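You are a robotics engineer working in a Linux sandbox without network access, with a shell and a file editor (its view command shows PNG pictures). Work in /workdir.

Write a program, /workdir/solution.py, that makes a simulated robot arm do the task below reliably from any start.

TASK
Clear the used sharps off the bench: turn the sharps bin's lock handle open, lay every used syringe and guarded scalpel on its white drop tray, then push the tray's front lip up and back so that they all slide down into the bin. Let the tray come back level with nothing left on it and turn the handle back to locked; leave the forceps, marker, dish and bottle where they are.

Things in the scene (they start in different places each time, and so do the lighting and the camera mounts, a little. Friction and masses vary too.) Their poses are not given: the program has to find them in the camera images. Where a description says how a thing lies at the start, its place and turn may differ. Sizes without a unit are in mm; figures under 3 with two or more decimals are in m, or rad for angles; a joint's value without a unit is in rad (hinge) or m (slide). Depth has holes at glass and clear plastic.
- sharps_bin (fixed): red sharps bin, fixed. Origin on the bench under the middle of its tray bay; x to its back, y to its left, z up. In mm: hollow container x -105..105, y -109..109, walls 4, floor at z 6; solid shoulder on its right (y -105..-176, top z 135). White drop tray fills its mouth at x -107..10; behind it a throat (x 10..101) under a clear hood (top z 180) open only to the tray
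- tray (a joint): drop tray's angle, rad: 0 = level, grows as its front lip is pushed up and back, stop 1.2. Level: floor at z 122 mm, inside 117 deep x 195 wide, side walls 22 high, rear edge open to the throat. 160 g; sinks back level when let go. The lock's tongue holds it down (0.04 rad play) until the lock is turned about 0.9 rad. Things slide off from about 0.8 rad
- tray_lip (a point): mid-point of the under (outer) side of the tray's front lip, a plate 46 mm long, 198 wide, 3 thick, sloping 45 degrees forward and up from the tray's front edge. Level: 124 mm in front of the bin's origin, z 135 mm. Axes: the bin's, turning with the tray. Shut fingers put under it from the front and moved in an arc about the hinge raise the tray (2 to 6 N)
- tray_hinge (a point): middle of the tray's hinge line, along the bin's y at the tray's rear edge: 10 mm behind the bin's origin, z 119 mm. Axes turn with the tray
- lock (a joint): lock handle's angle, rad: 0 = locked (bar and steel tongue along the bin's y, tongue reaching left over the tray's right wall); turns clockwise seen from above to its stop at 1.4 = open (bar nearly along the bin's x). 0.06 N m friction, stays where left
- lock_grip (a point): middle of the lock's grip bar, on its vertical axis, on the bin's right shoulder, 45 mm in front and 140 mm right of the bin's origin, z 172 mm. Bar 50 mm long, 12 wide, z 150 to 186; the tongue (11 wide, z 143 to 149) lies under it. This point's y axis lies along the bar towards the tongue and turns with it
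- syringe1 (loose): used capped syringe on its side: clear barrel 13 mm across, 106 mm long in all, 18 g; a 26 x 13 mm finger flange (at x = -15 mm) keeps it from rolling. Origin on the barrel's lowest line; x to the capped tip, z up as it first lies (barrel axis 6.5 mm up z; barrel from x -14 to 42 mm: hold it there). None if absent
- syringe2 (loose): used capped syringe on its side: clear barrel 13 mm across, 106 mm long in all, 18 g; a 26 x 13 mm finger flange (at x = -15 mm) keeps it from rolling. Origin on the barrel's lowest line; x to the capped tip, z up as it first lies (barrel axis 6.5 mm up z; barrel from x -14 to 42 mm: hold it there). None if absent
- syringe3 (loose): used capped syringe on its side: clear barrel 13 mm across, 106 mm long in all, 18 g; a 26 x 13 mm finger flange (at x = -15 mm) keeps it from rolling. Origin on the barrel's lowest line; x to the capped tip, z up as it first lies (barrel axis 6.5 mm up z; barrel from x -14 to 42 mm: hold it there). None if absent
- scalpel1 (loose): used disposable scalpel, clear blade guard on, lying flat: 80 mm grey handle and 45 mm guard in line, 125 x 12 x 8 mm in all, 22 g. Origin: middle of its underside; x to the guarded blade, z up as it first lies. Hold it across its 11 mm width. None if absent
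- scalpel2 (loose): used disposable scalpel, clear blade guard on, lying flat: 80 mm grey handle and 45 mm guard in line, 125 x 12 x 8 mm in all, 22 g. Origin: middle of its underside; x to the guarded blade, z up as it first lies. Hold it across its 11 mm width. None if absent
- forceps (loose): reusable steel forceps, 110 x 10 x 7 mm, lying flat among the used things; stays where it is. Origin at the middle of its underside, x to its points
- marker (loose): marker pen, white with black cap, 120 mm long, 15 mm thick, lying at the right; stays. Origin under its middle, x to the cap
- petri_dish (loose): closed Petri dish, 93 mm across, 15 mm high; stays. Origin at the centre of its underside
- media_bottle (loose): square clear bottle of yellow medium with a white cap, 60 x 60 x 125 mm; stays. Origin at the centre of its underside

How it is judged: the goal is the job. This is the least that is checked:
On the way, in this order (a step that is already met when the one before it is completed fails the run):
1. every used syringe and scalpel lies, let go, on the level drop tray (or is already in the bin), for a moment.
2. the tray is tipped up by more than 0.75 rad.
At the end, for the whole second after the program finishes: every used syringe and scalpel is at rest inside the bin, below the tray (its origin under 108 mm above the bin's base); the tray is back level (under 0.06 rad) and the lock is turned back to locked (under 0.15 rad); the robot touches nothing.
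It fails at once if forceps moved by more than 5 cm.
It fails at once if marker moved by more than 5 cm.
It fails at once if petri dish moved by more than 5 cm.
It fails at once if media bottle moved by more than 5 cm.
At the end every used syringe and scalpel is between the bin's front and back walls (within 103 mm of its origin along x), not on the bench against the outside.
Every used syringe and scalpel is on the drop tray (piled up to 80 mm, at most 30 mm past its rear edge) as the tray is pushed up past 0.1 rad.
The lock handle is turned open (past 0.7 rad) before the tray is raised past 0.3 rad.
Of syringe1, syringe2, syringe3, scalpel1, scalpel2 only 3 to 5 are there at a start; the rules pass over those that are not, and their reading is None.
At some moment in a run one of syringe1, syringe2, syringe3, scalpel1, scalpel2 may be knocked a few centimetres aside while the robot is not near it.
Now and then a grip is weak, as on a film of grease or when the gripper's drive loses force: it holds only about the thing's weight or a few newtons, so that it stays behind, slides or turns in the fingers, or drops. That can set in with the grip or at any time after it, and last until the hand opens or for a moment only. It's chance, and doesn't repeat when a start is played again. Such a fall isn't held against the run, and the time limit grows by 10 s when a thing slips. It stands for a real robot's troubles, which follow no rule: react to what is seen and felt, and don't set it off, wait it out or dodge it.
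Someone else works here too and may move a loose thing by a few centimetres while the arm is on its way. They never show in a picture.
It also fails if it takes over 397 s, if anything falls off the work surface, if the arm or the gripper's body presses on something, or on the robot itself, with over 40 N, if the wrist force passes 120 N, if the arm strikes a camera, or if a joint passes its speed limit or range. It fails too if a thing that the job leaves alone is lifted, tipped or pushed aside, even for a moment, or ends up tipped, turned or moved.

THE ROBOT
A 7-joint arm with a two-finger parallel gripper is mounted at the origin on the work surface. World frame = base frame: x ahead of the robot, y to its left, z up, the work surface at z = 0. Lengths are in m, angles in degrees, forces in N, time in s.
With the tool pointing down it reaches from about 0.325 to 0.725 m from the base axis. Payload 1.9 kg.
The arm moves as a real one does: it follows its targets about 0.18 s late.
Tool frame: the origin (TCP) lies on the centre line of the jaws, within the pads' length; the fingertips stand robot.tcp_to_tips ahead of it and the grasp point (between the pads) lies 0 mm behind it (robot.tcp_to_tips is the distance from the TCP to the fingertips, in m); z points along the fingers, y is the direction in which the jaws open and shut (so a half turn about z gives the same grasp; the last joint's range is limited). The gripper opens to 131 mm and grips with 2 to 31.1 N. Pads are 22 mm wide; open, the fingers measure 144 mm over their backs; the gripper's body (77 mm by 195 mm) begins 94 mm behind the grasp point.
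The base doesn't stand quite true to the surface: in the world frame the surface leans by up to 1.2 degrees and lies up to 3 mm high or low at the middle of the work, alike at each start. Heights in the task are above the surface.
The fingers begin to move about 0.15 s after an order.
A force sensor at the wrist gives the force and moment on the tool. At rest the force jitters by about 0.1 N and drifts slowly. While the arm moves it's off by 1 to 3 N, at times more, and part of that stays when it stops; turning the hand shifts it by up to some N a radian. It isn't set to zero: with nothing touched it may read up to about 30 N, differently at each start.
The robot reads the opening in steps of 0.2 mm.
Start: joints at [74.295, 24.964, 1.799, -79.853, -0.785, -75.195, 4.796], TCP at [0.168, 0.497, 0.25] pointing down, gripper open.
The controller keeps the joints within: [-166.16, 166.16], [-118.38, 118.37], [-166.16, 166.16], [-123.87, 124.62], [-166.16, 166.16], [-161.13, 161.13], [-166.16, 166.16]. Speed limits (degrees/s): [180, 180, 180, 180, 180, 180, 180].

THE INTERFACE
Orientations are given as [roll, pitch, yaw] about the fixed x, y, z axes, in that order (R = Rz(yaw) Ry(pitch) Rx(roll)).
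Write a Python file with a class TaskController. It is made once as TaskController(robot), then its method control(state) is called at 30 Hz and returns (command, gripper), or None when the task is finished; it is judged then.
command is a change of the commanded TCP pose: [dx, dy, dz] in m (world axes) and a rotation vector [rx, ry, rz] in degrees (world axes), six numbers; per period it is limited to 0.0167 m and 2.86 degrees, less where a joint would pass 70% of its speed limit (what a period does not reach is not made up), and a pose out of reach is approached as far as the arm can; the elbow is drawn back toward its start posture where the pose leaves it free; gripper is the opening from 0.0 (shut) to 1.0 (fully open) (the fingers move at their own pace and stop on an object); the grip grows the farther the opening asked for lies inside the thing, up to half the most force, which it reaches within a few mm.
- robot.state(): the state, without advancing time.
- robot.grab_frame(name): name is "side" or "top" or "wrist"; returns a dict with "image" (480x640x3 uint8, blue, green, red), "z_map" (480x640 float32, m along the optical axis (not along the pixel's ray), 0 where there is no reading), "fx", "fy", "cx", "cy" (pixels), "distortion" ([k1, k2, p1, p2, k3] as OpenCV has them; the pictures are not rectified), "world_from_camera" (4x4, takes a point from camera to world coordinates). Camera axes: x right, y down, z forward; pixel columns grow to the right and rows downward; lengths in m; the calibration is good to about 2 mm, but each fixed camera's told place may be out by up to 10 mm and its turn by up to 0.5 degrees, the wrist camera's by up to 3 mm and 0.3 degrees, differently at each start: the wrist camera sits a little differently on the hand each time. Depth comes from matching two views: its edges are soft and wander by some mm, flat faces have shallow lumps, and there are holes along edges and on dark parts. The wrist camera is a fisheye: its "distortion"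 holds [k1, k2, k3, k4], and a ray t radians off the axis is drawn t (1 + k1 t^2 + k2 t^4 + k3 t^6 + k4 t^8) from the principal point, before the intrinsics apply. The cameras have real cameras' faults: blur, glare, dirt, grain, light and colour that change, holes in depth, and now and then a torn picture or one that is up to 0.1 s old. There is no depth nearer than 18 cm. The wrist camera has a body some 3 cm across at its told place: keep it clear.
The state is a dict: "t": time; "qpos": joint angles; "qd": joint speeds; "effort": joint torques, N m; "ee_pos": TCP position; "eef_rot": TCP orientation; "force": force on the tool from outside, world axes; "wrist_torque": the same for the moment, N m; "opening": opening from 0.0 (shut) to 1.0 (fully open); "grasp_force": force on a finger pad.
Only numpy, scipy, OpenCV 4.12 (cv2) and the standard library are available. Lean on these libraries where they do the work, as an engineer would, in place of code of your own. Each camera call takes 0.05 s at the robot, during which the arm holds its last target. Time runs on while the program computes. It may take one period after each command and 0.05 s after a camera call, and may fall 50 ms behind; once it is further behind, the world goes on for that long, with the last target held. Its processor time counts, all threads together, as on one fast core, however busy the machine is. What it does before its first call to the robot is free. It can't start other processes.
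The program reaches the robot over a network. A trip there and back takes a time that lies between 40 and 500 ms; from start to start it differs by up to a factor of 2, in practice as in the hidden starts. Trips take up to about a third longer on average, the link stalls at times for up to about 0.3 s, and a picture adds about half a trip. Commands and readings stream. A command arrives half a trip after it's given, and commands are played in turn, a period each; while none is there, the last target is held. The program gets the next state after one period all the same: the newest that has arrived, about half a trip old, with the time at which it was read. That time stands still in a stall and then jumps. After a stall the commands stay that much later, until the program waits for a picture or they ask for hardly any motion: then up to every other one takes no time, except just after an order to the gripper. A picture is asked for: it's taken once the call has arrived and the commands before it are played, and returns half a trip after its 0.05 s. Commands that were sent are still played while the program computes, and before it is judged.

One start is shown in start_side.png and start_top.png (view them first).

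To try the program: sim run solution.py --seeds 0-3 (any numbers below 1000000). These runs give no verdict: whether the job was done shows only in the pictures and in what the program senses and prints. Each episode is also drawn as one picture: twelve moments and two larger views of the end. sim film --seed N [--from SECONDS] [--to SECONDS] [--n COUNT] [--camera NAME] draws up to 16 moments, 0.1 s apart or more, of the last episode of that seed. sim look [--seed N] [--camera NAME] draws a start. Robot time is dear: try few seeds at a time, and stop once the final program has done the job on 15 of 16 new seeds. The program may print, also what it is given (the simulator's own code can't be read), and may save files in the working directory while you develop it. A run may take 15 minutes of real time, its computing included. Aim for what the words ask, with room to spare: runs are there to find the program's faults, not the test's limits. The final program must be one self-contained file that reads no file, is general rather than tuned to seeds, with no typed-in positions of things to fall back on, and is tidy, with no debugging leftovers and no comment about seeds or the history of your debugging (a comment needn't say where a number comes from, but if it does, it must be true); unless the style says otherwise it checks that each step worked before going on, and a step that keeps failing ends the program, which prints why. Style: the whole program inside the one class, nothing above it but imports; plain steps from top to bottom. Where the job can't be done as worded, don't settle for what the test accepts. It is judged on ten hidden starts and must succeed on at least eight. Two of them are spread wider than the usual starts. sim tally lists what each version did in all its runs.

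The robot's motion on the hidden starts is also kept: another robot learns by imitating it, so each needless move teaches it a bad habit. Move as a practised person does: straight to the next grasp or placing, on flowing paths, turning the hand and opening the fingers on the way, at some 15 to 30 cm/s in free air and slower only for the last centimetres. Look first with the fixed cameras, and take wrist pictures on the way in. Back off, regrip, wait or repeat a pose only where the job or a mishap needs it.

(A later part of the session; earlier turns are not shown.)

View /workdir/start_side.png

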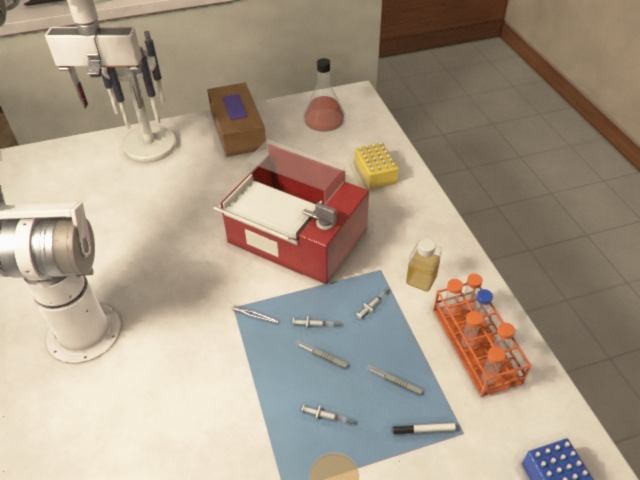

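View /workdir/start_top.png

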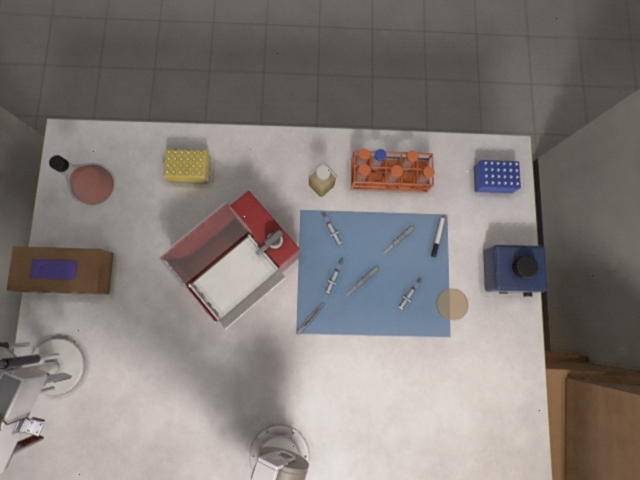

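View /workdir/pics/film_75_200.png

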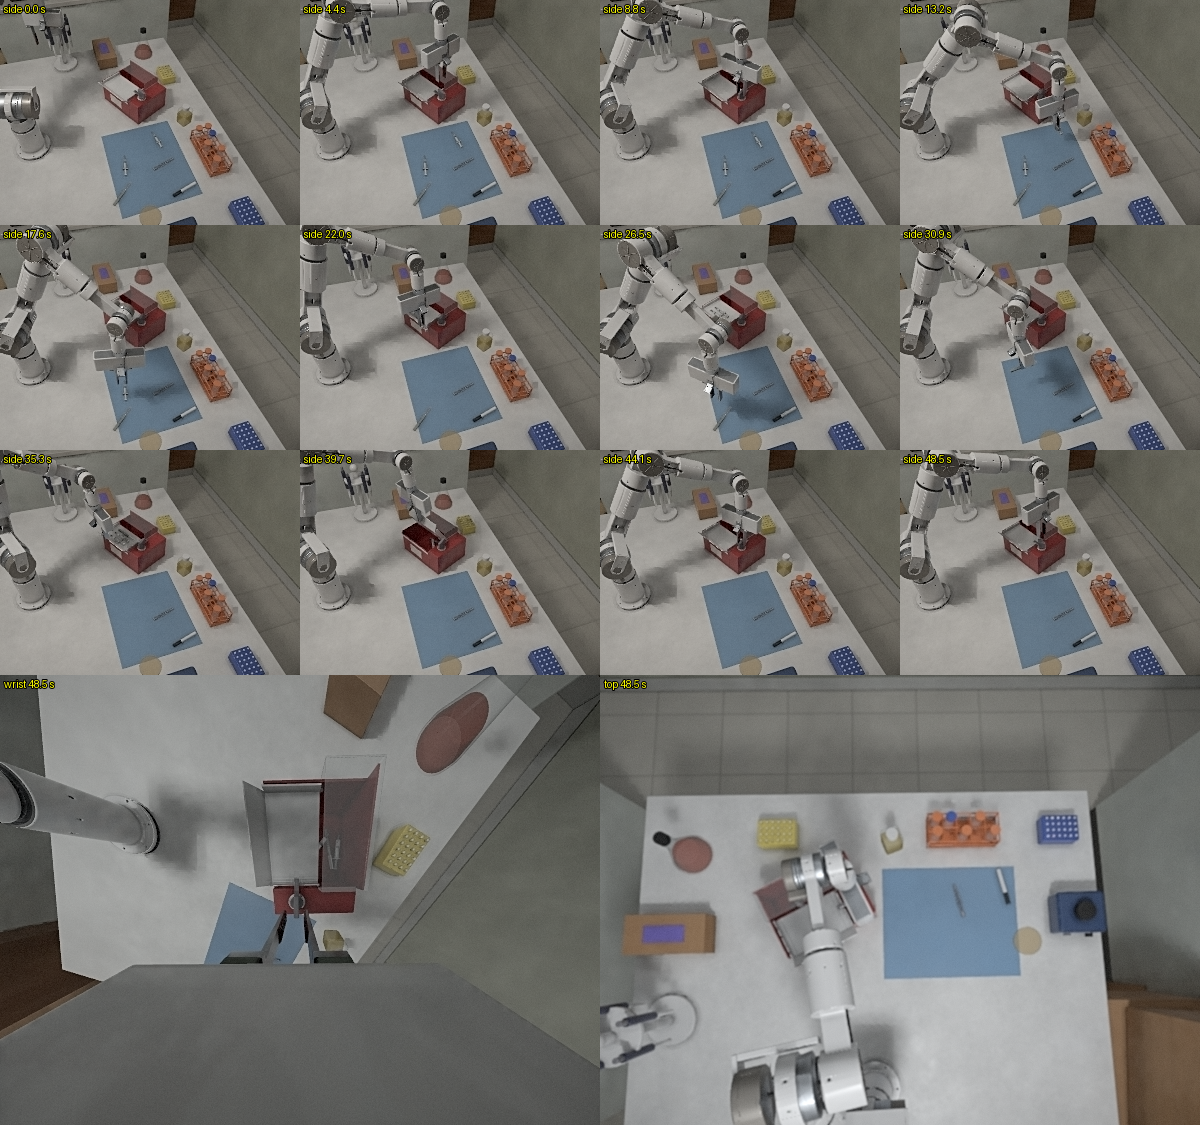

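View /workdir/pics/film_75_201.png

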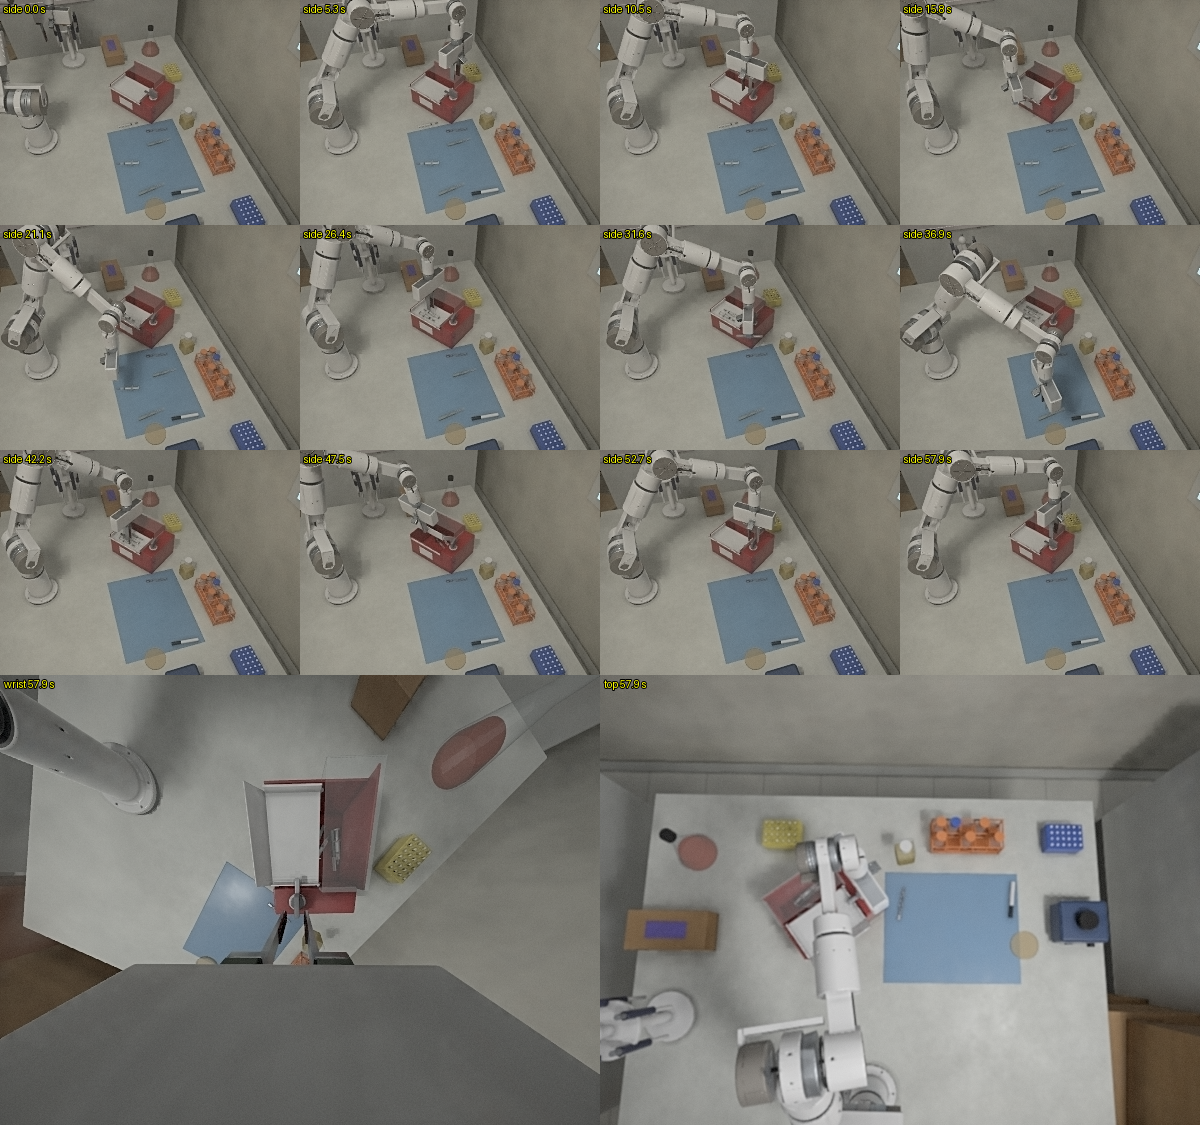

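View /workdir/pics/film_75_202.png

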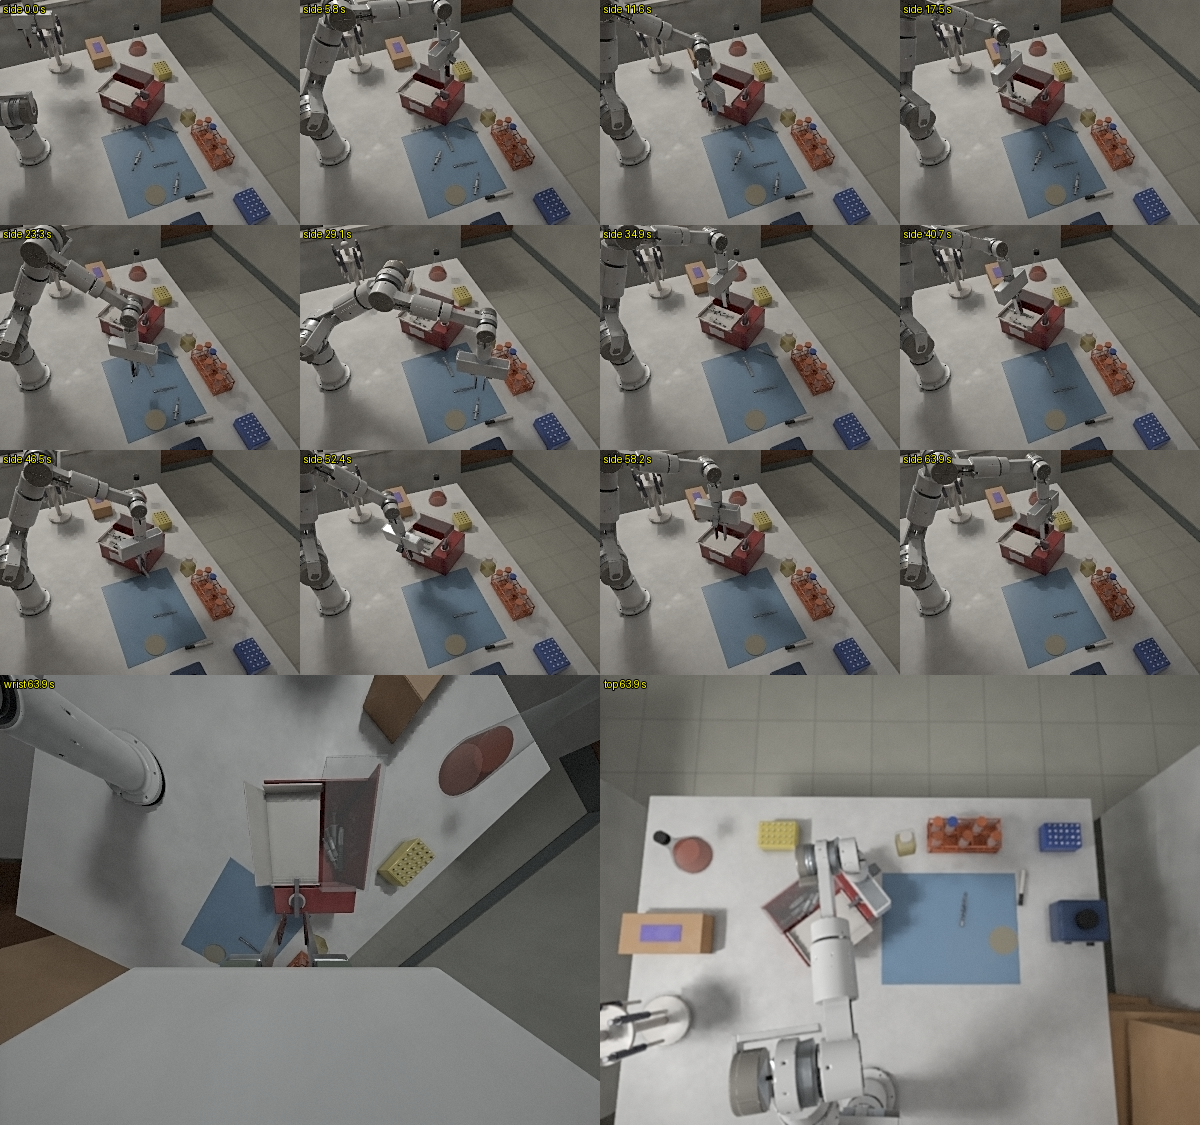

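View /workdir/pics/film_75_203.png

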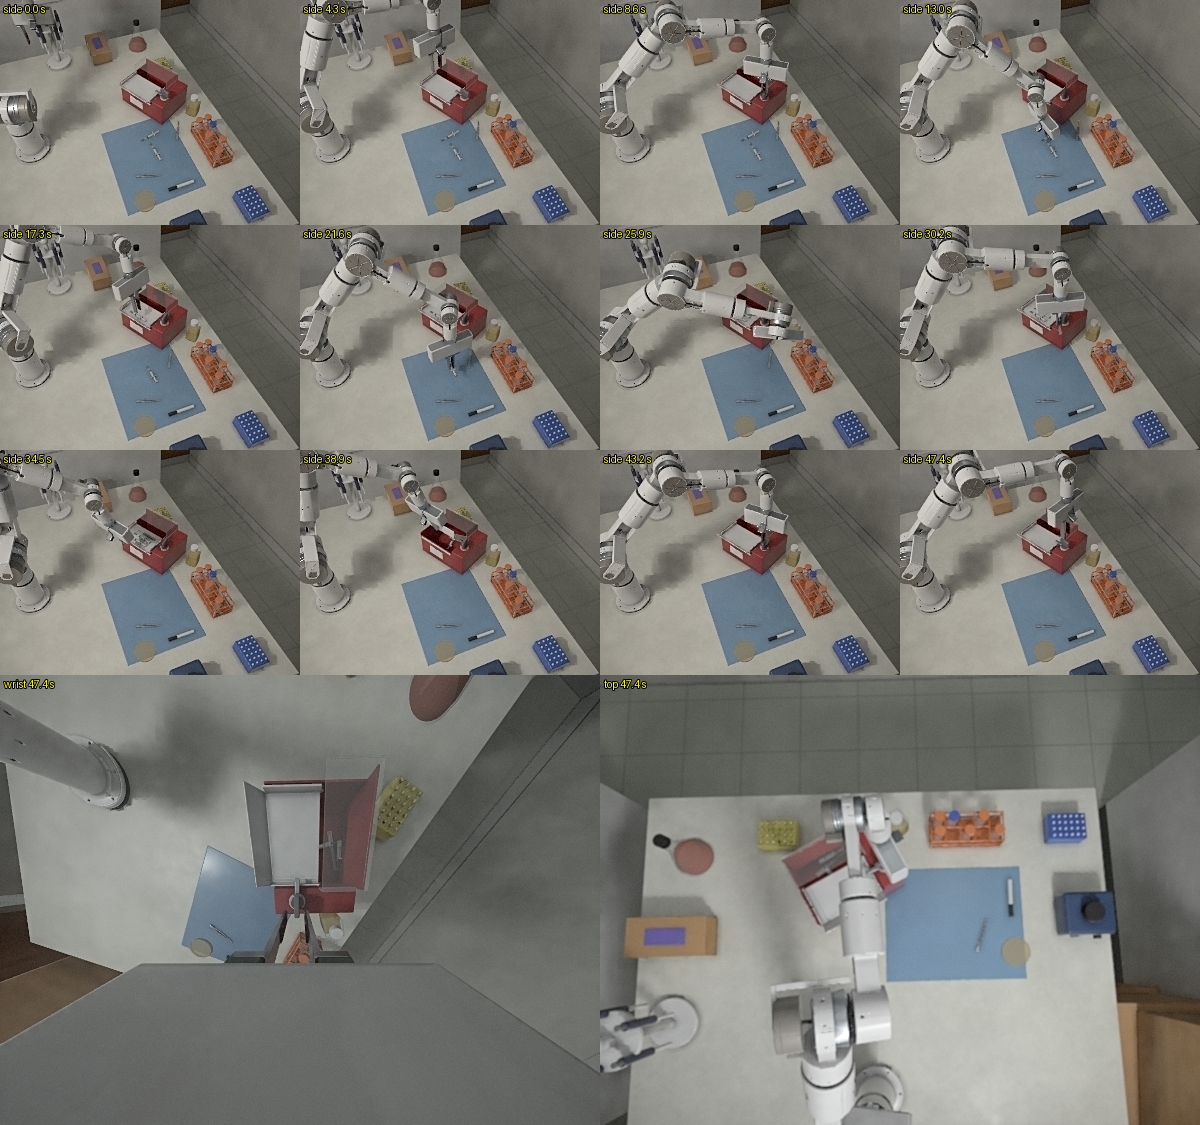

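```bash
cd /workdir && sim run solution.py --seeds 204-207
```

```text
seed 204: ran (58.89 s, 2.0 s of it while the program computed)
  peaks (forces smoothed over 0.04 s; joint_speed as a share of its limit): {'wrist_N': 14.16, 'joint_speed': 0.46}; upsets: ['syringe1 knocked at 22.3 s']
  printed:
    Done: 4 sharps are in the bin and it is locked.
seed 205: ran (48.93 s, 1.7 s of it while the program computed)
  peaks (forces smoothed over 0.04 s; joint_speed as a share of its limit): {'wrist_N': 7.54, 'joint_speed': 0.4}; upsets: ['syringe1 was moved 21 mm at 6.0 s', 'syringe1 knocked at 17.9 s']
  printed:
    Done: 3 sharps are in the bin and it is locked.
seed 206: ran (58.6 s, 2.41 s of it while the program computed)
  peaks (forces smoothed over 0.04 s; joint_speed as a share of its limit): {'wrist_N': 7.03, 'joint_speed': 0.48}; upsets: ['syringe1 was moved 22 mm at 10.1 s', 'scalpel1 knocked at 56.0 s']
  printed:
    Done: 4 sharps are in the bin and it is locked.
seed 207: ran (47.98 s, 1.76 s of it while the program computed)
  peaks (forces smoothed over 0.04 s; joint_speed as a share of its limit): {'wrist_N': 8.99, 'joint_speed': 0.48}; upsets: ['syringe1 was moved 16 mm at 5.2 s', 'syringe3 knocked at 43.1 s']
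  printed:
    Done: 3 sharps are in the bin and it is locked.
seed 204 drawn, picture: /workdir/pics/film_79_204.png
seed 205 drawn, picture: /workdir/pics/film_79_205.png
seed 206 drawn, picture: /workdir/pics/film_79_206.png
seed 207 drawn, picture: /workdir/pics/film_79_207.png
4 run
```

View /workdir/pics/film_79_204.png

View /workdir/pics/film_79_205.png

View /workdir/pics/film_79_206.png

View /workdir/pics/film_79_207.png

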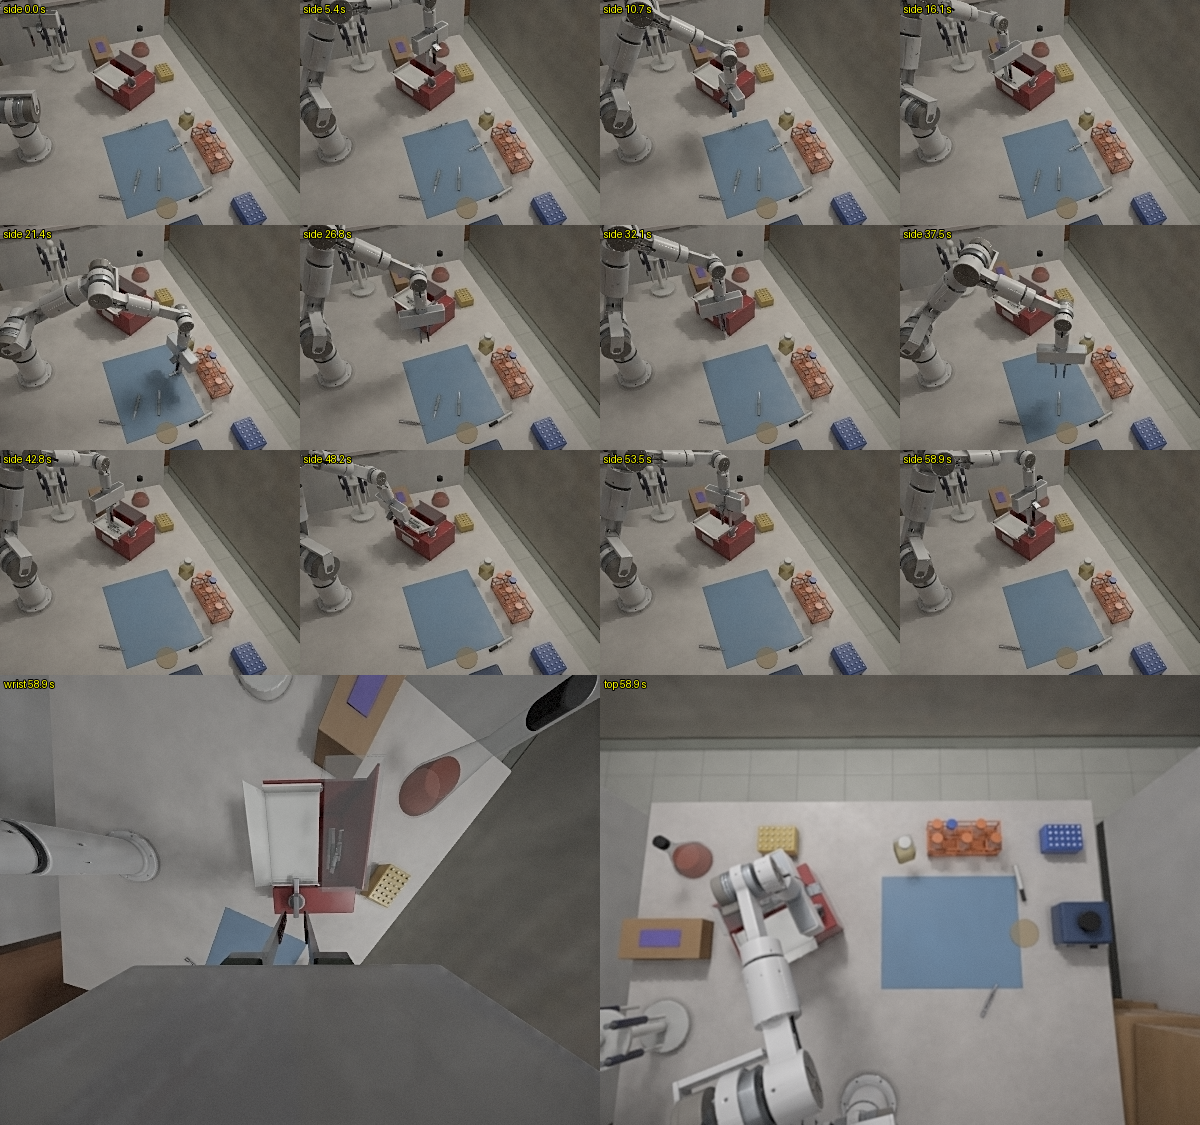

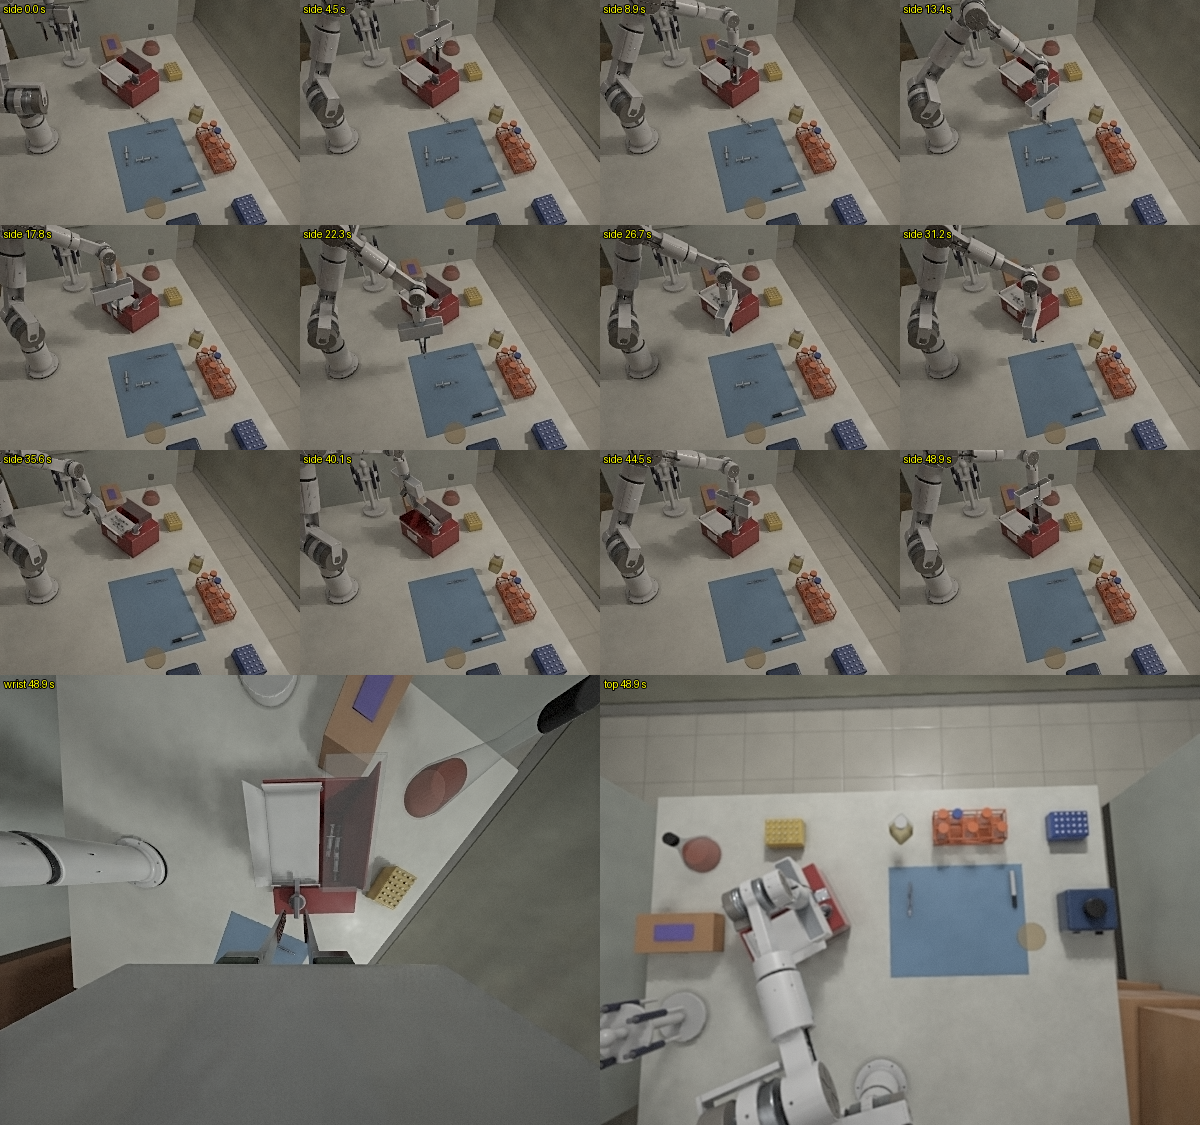

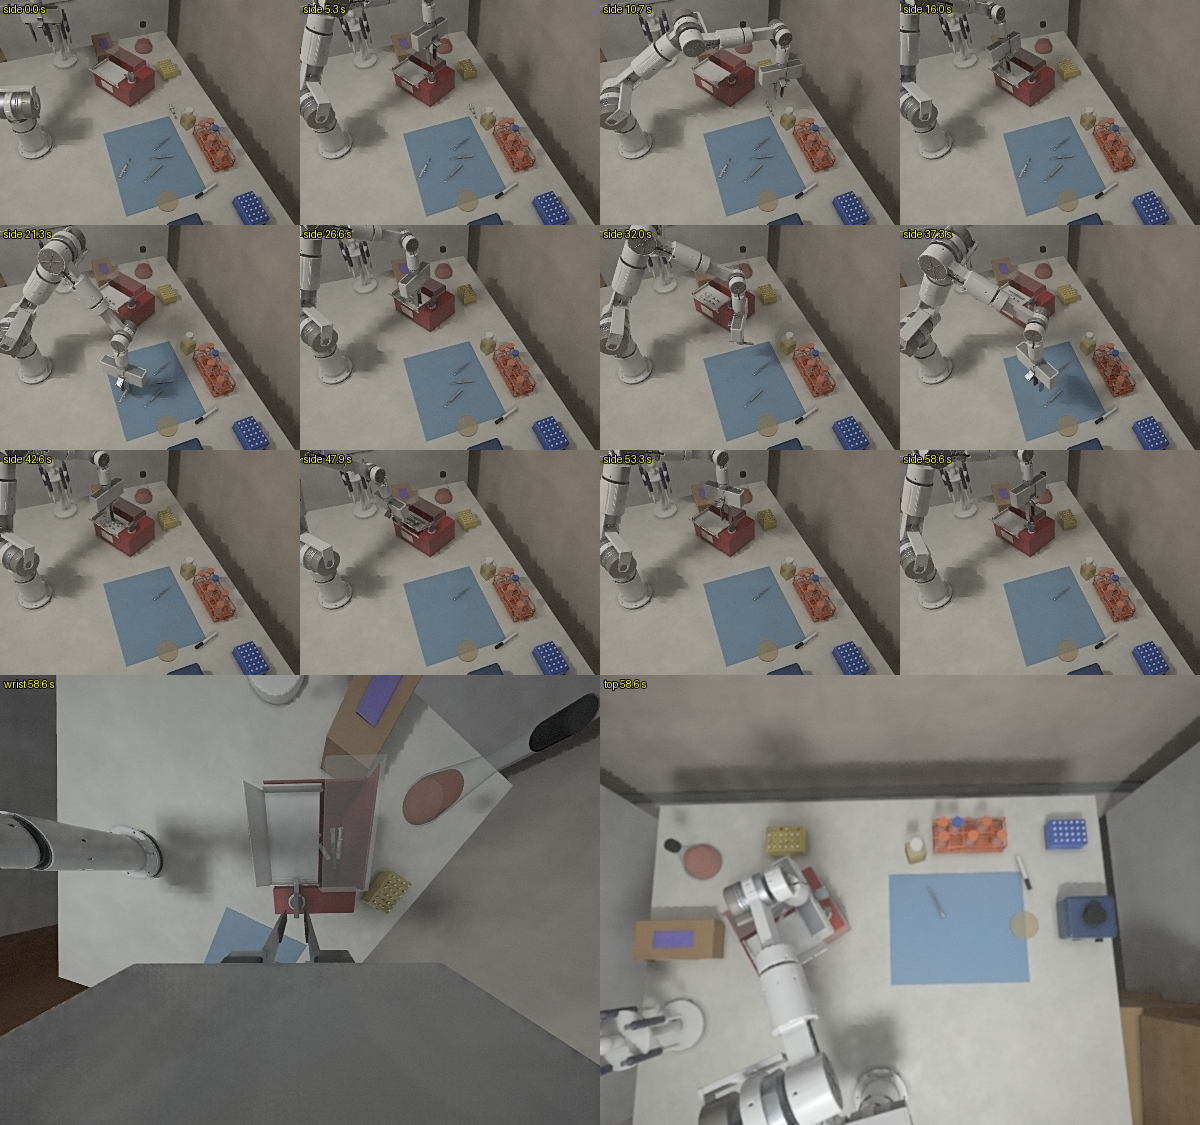

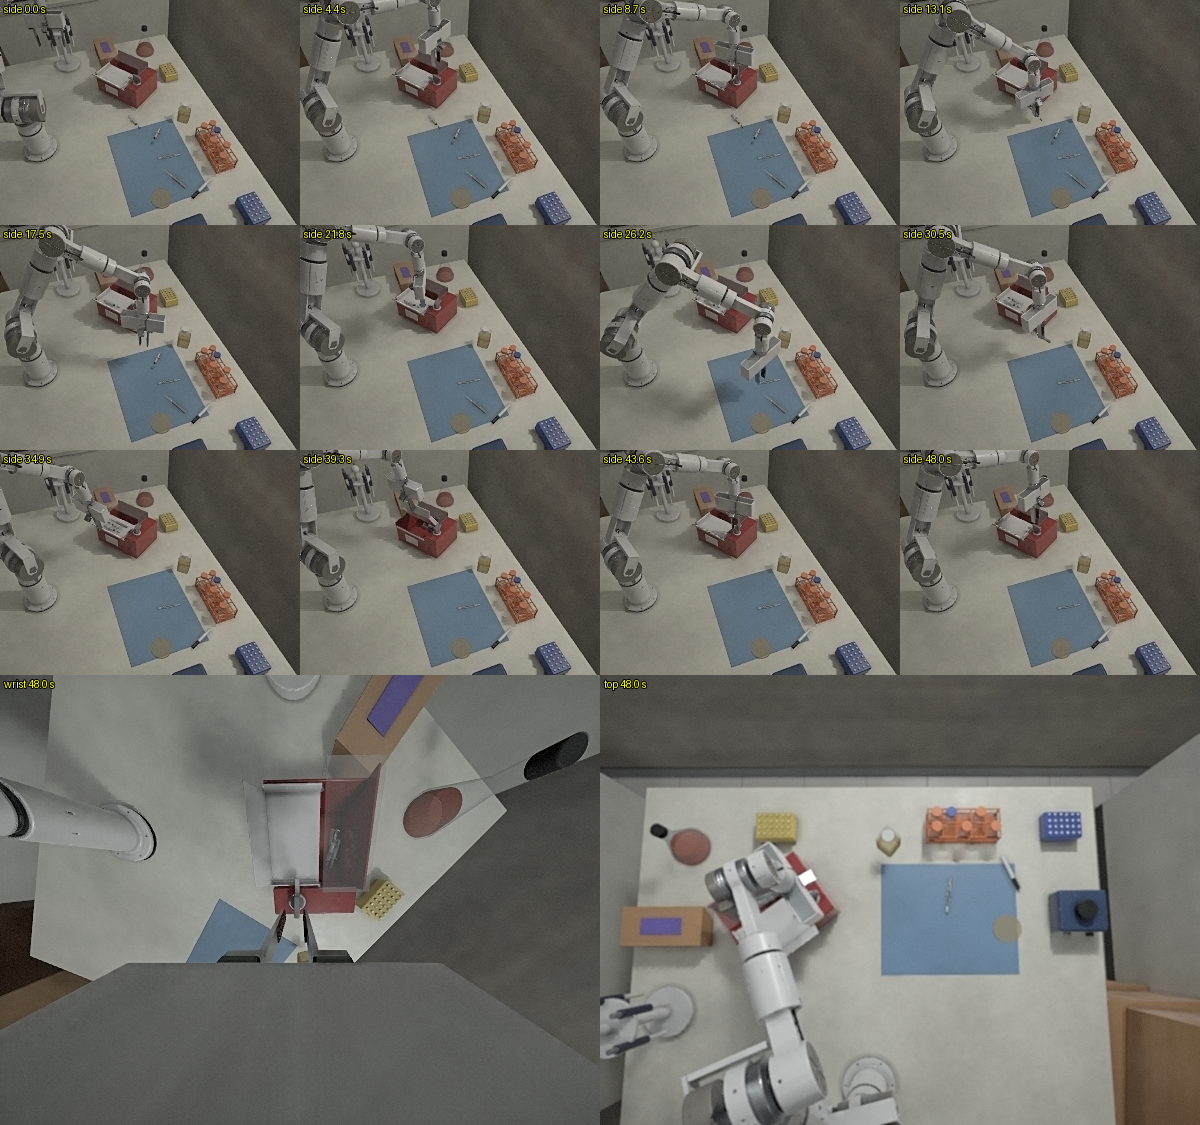

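```bash
cd /workdir && python3 -c "
import cv2;i=cv2.imread('pics/film_79_205.png');cv2.imwrite('m.png',cv2.resize(i[740:940,220:420],None,fx=4,fy=4,interpolation=cv2.INTER_CUBIC))"; sim run solution.py --seeds 208-211
```

View /workdir/m.png

```text
seed 208: ran (63.12 s, 2.45 s of it while the program computed)
  peaks (forces smoothed over 0.04 s; joint_speed as a share of its limit): {'wrist_N': 8.64, 'joint_speed': 0.47}; upsets: ['syringe1 knocked at 29.3 s']
  printed:
    Done: 5 sharps are in the bin and it is locked.
seed 209: ran (71.74 s, 2.88 s of it while the program computed)
  peaks (forces smoothed over 0.04 s; joint_speed as a share of its limit): {'wrist_N': 7.42, 'joint_speed': 0.44}
  printed:
    The sharp slipped; taking it again.
    Done: 5 sharps are in the bin and it is locked.
seed 210: ran (50.52 s, 2.06 s of it while the program computed)
  peaks (forces smoothed over 0.04 s; joint_speed as a share of its limit): {'wrist_N': 8.19, 'joint_speed': 0.47}; upsets: ['syringe1 was moved 23 mm at 19.4 s', 'syringe2 knocked at 40.6 s']
  printed:
    Done: 3 sharps are in the bin and it is locked.
seed 211: ran (56.27 s, 2.4 s of it while the program computed)
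  peaks (forces smoothed over 0.04 s; joint_speed as a share of its limit): {'wrist_N': 5.47, 'joint_speed': 0.47}; upsets: ['syringe1 was moved 22 mm at 11.1 s', 'scalpel2 knocked at 26.3 s']
  printed:
    Done: 4 sharps are in the bin and it is locked.
seed 208 drawn, picture: /workdir/pics/film_83_208.png
seed 209 drawn, picture: /workdir/pics/film_83_209.png
seed 210 drawn, picture: /workdir/pics/film_83_210.png
seed 211 drawn, picture: /workdir/pics/film_83_211.png
4 run
```

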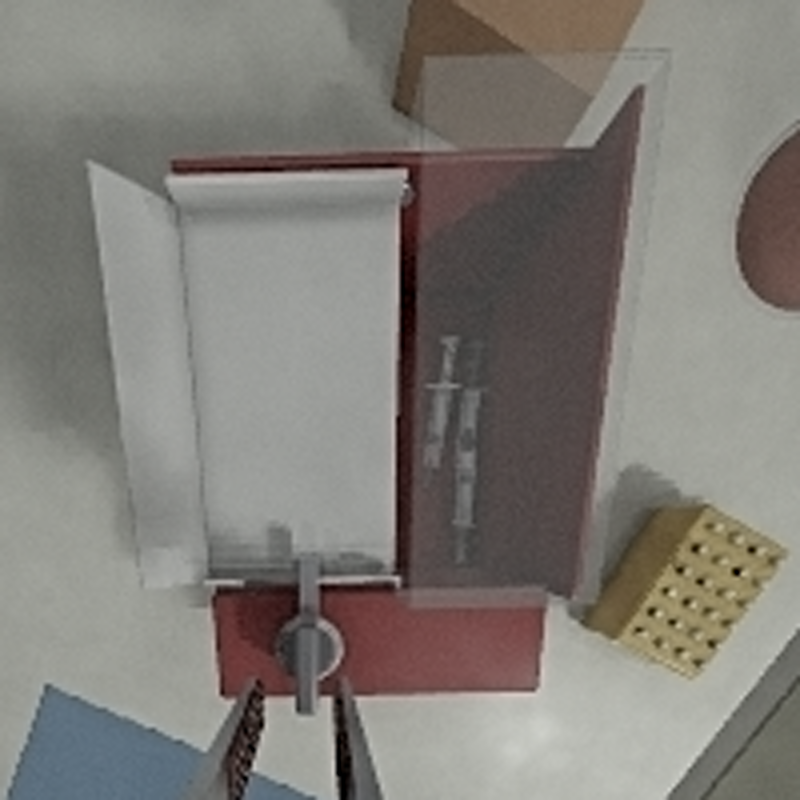

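View /workdir/pics/film_83_208.png

View /workdir/pics/film_83_209.png

View /workdir/pics/film_83_210.png

View /workdir/pics/film_83_211.png

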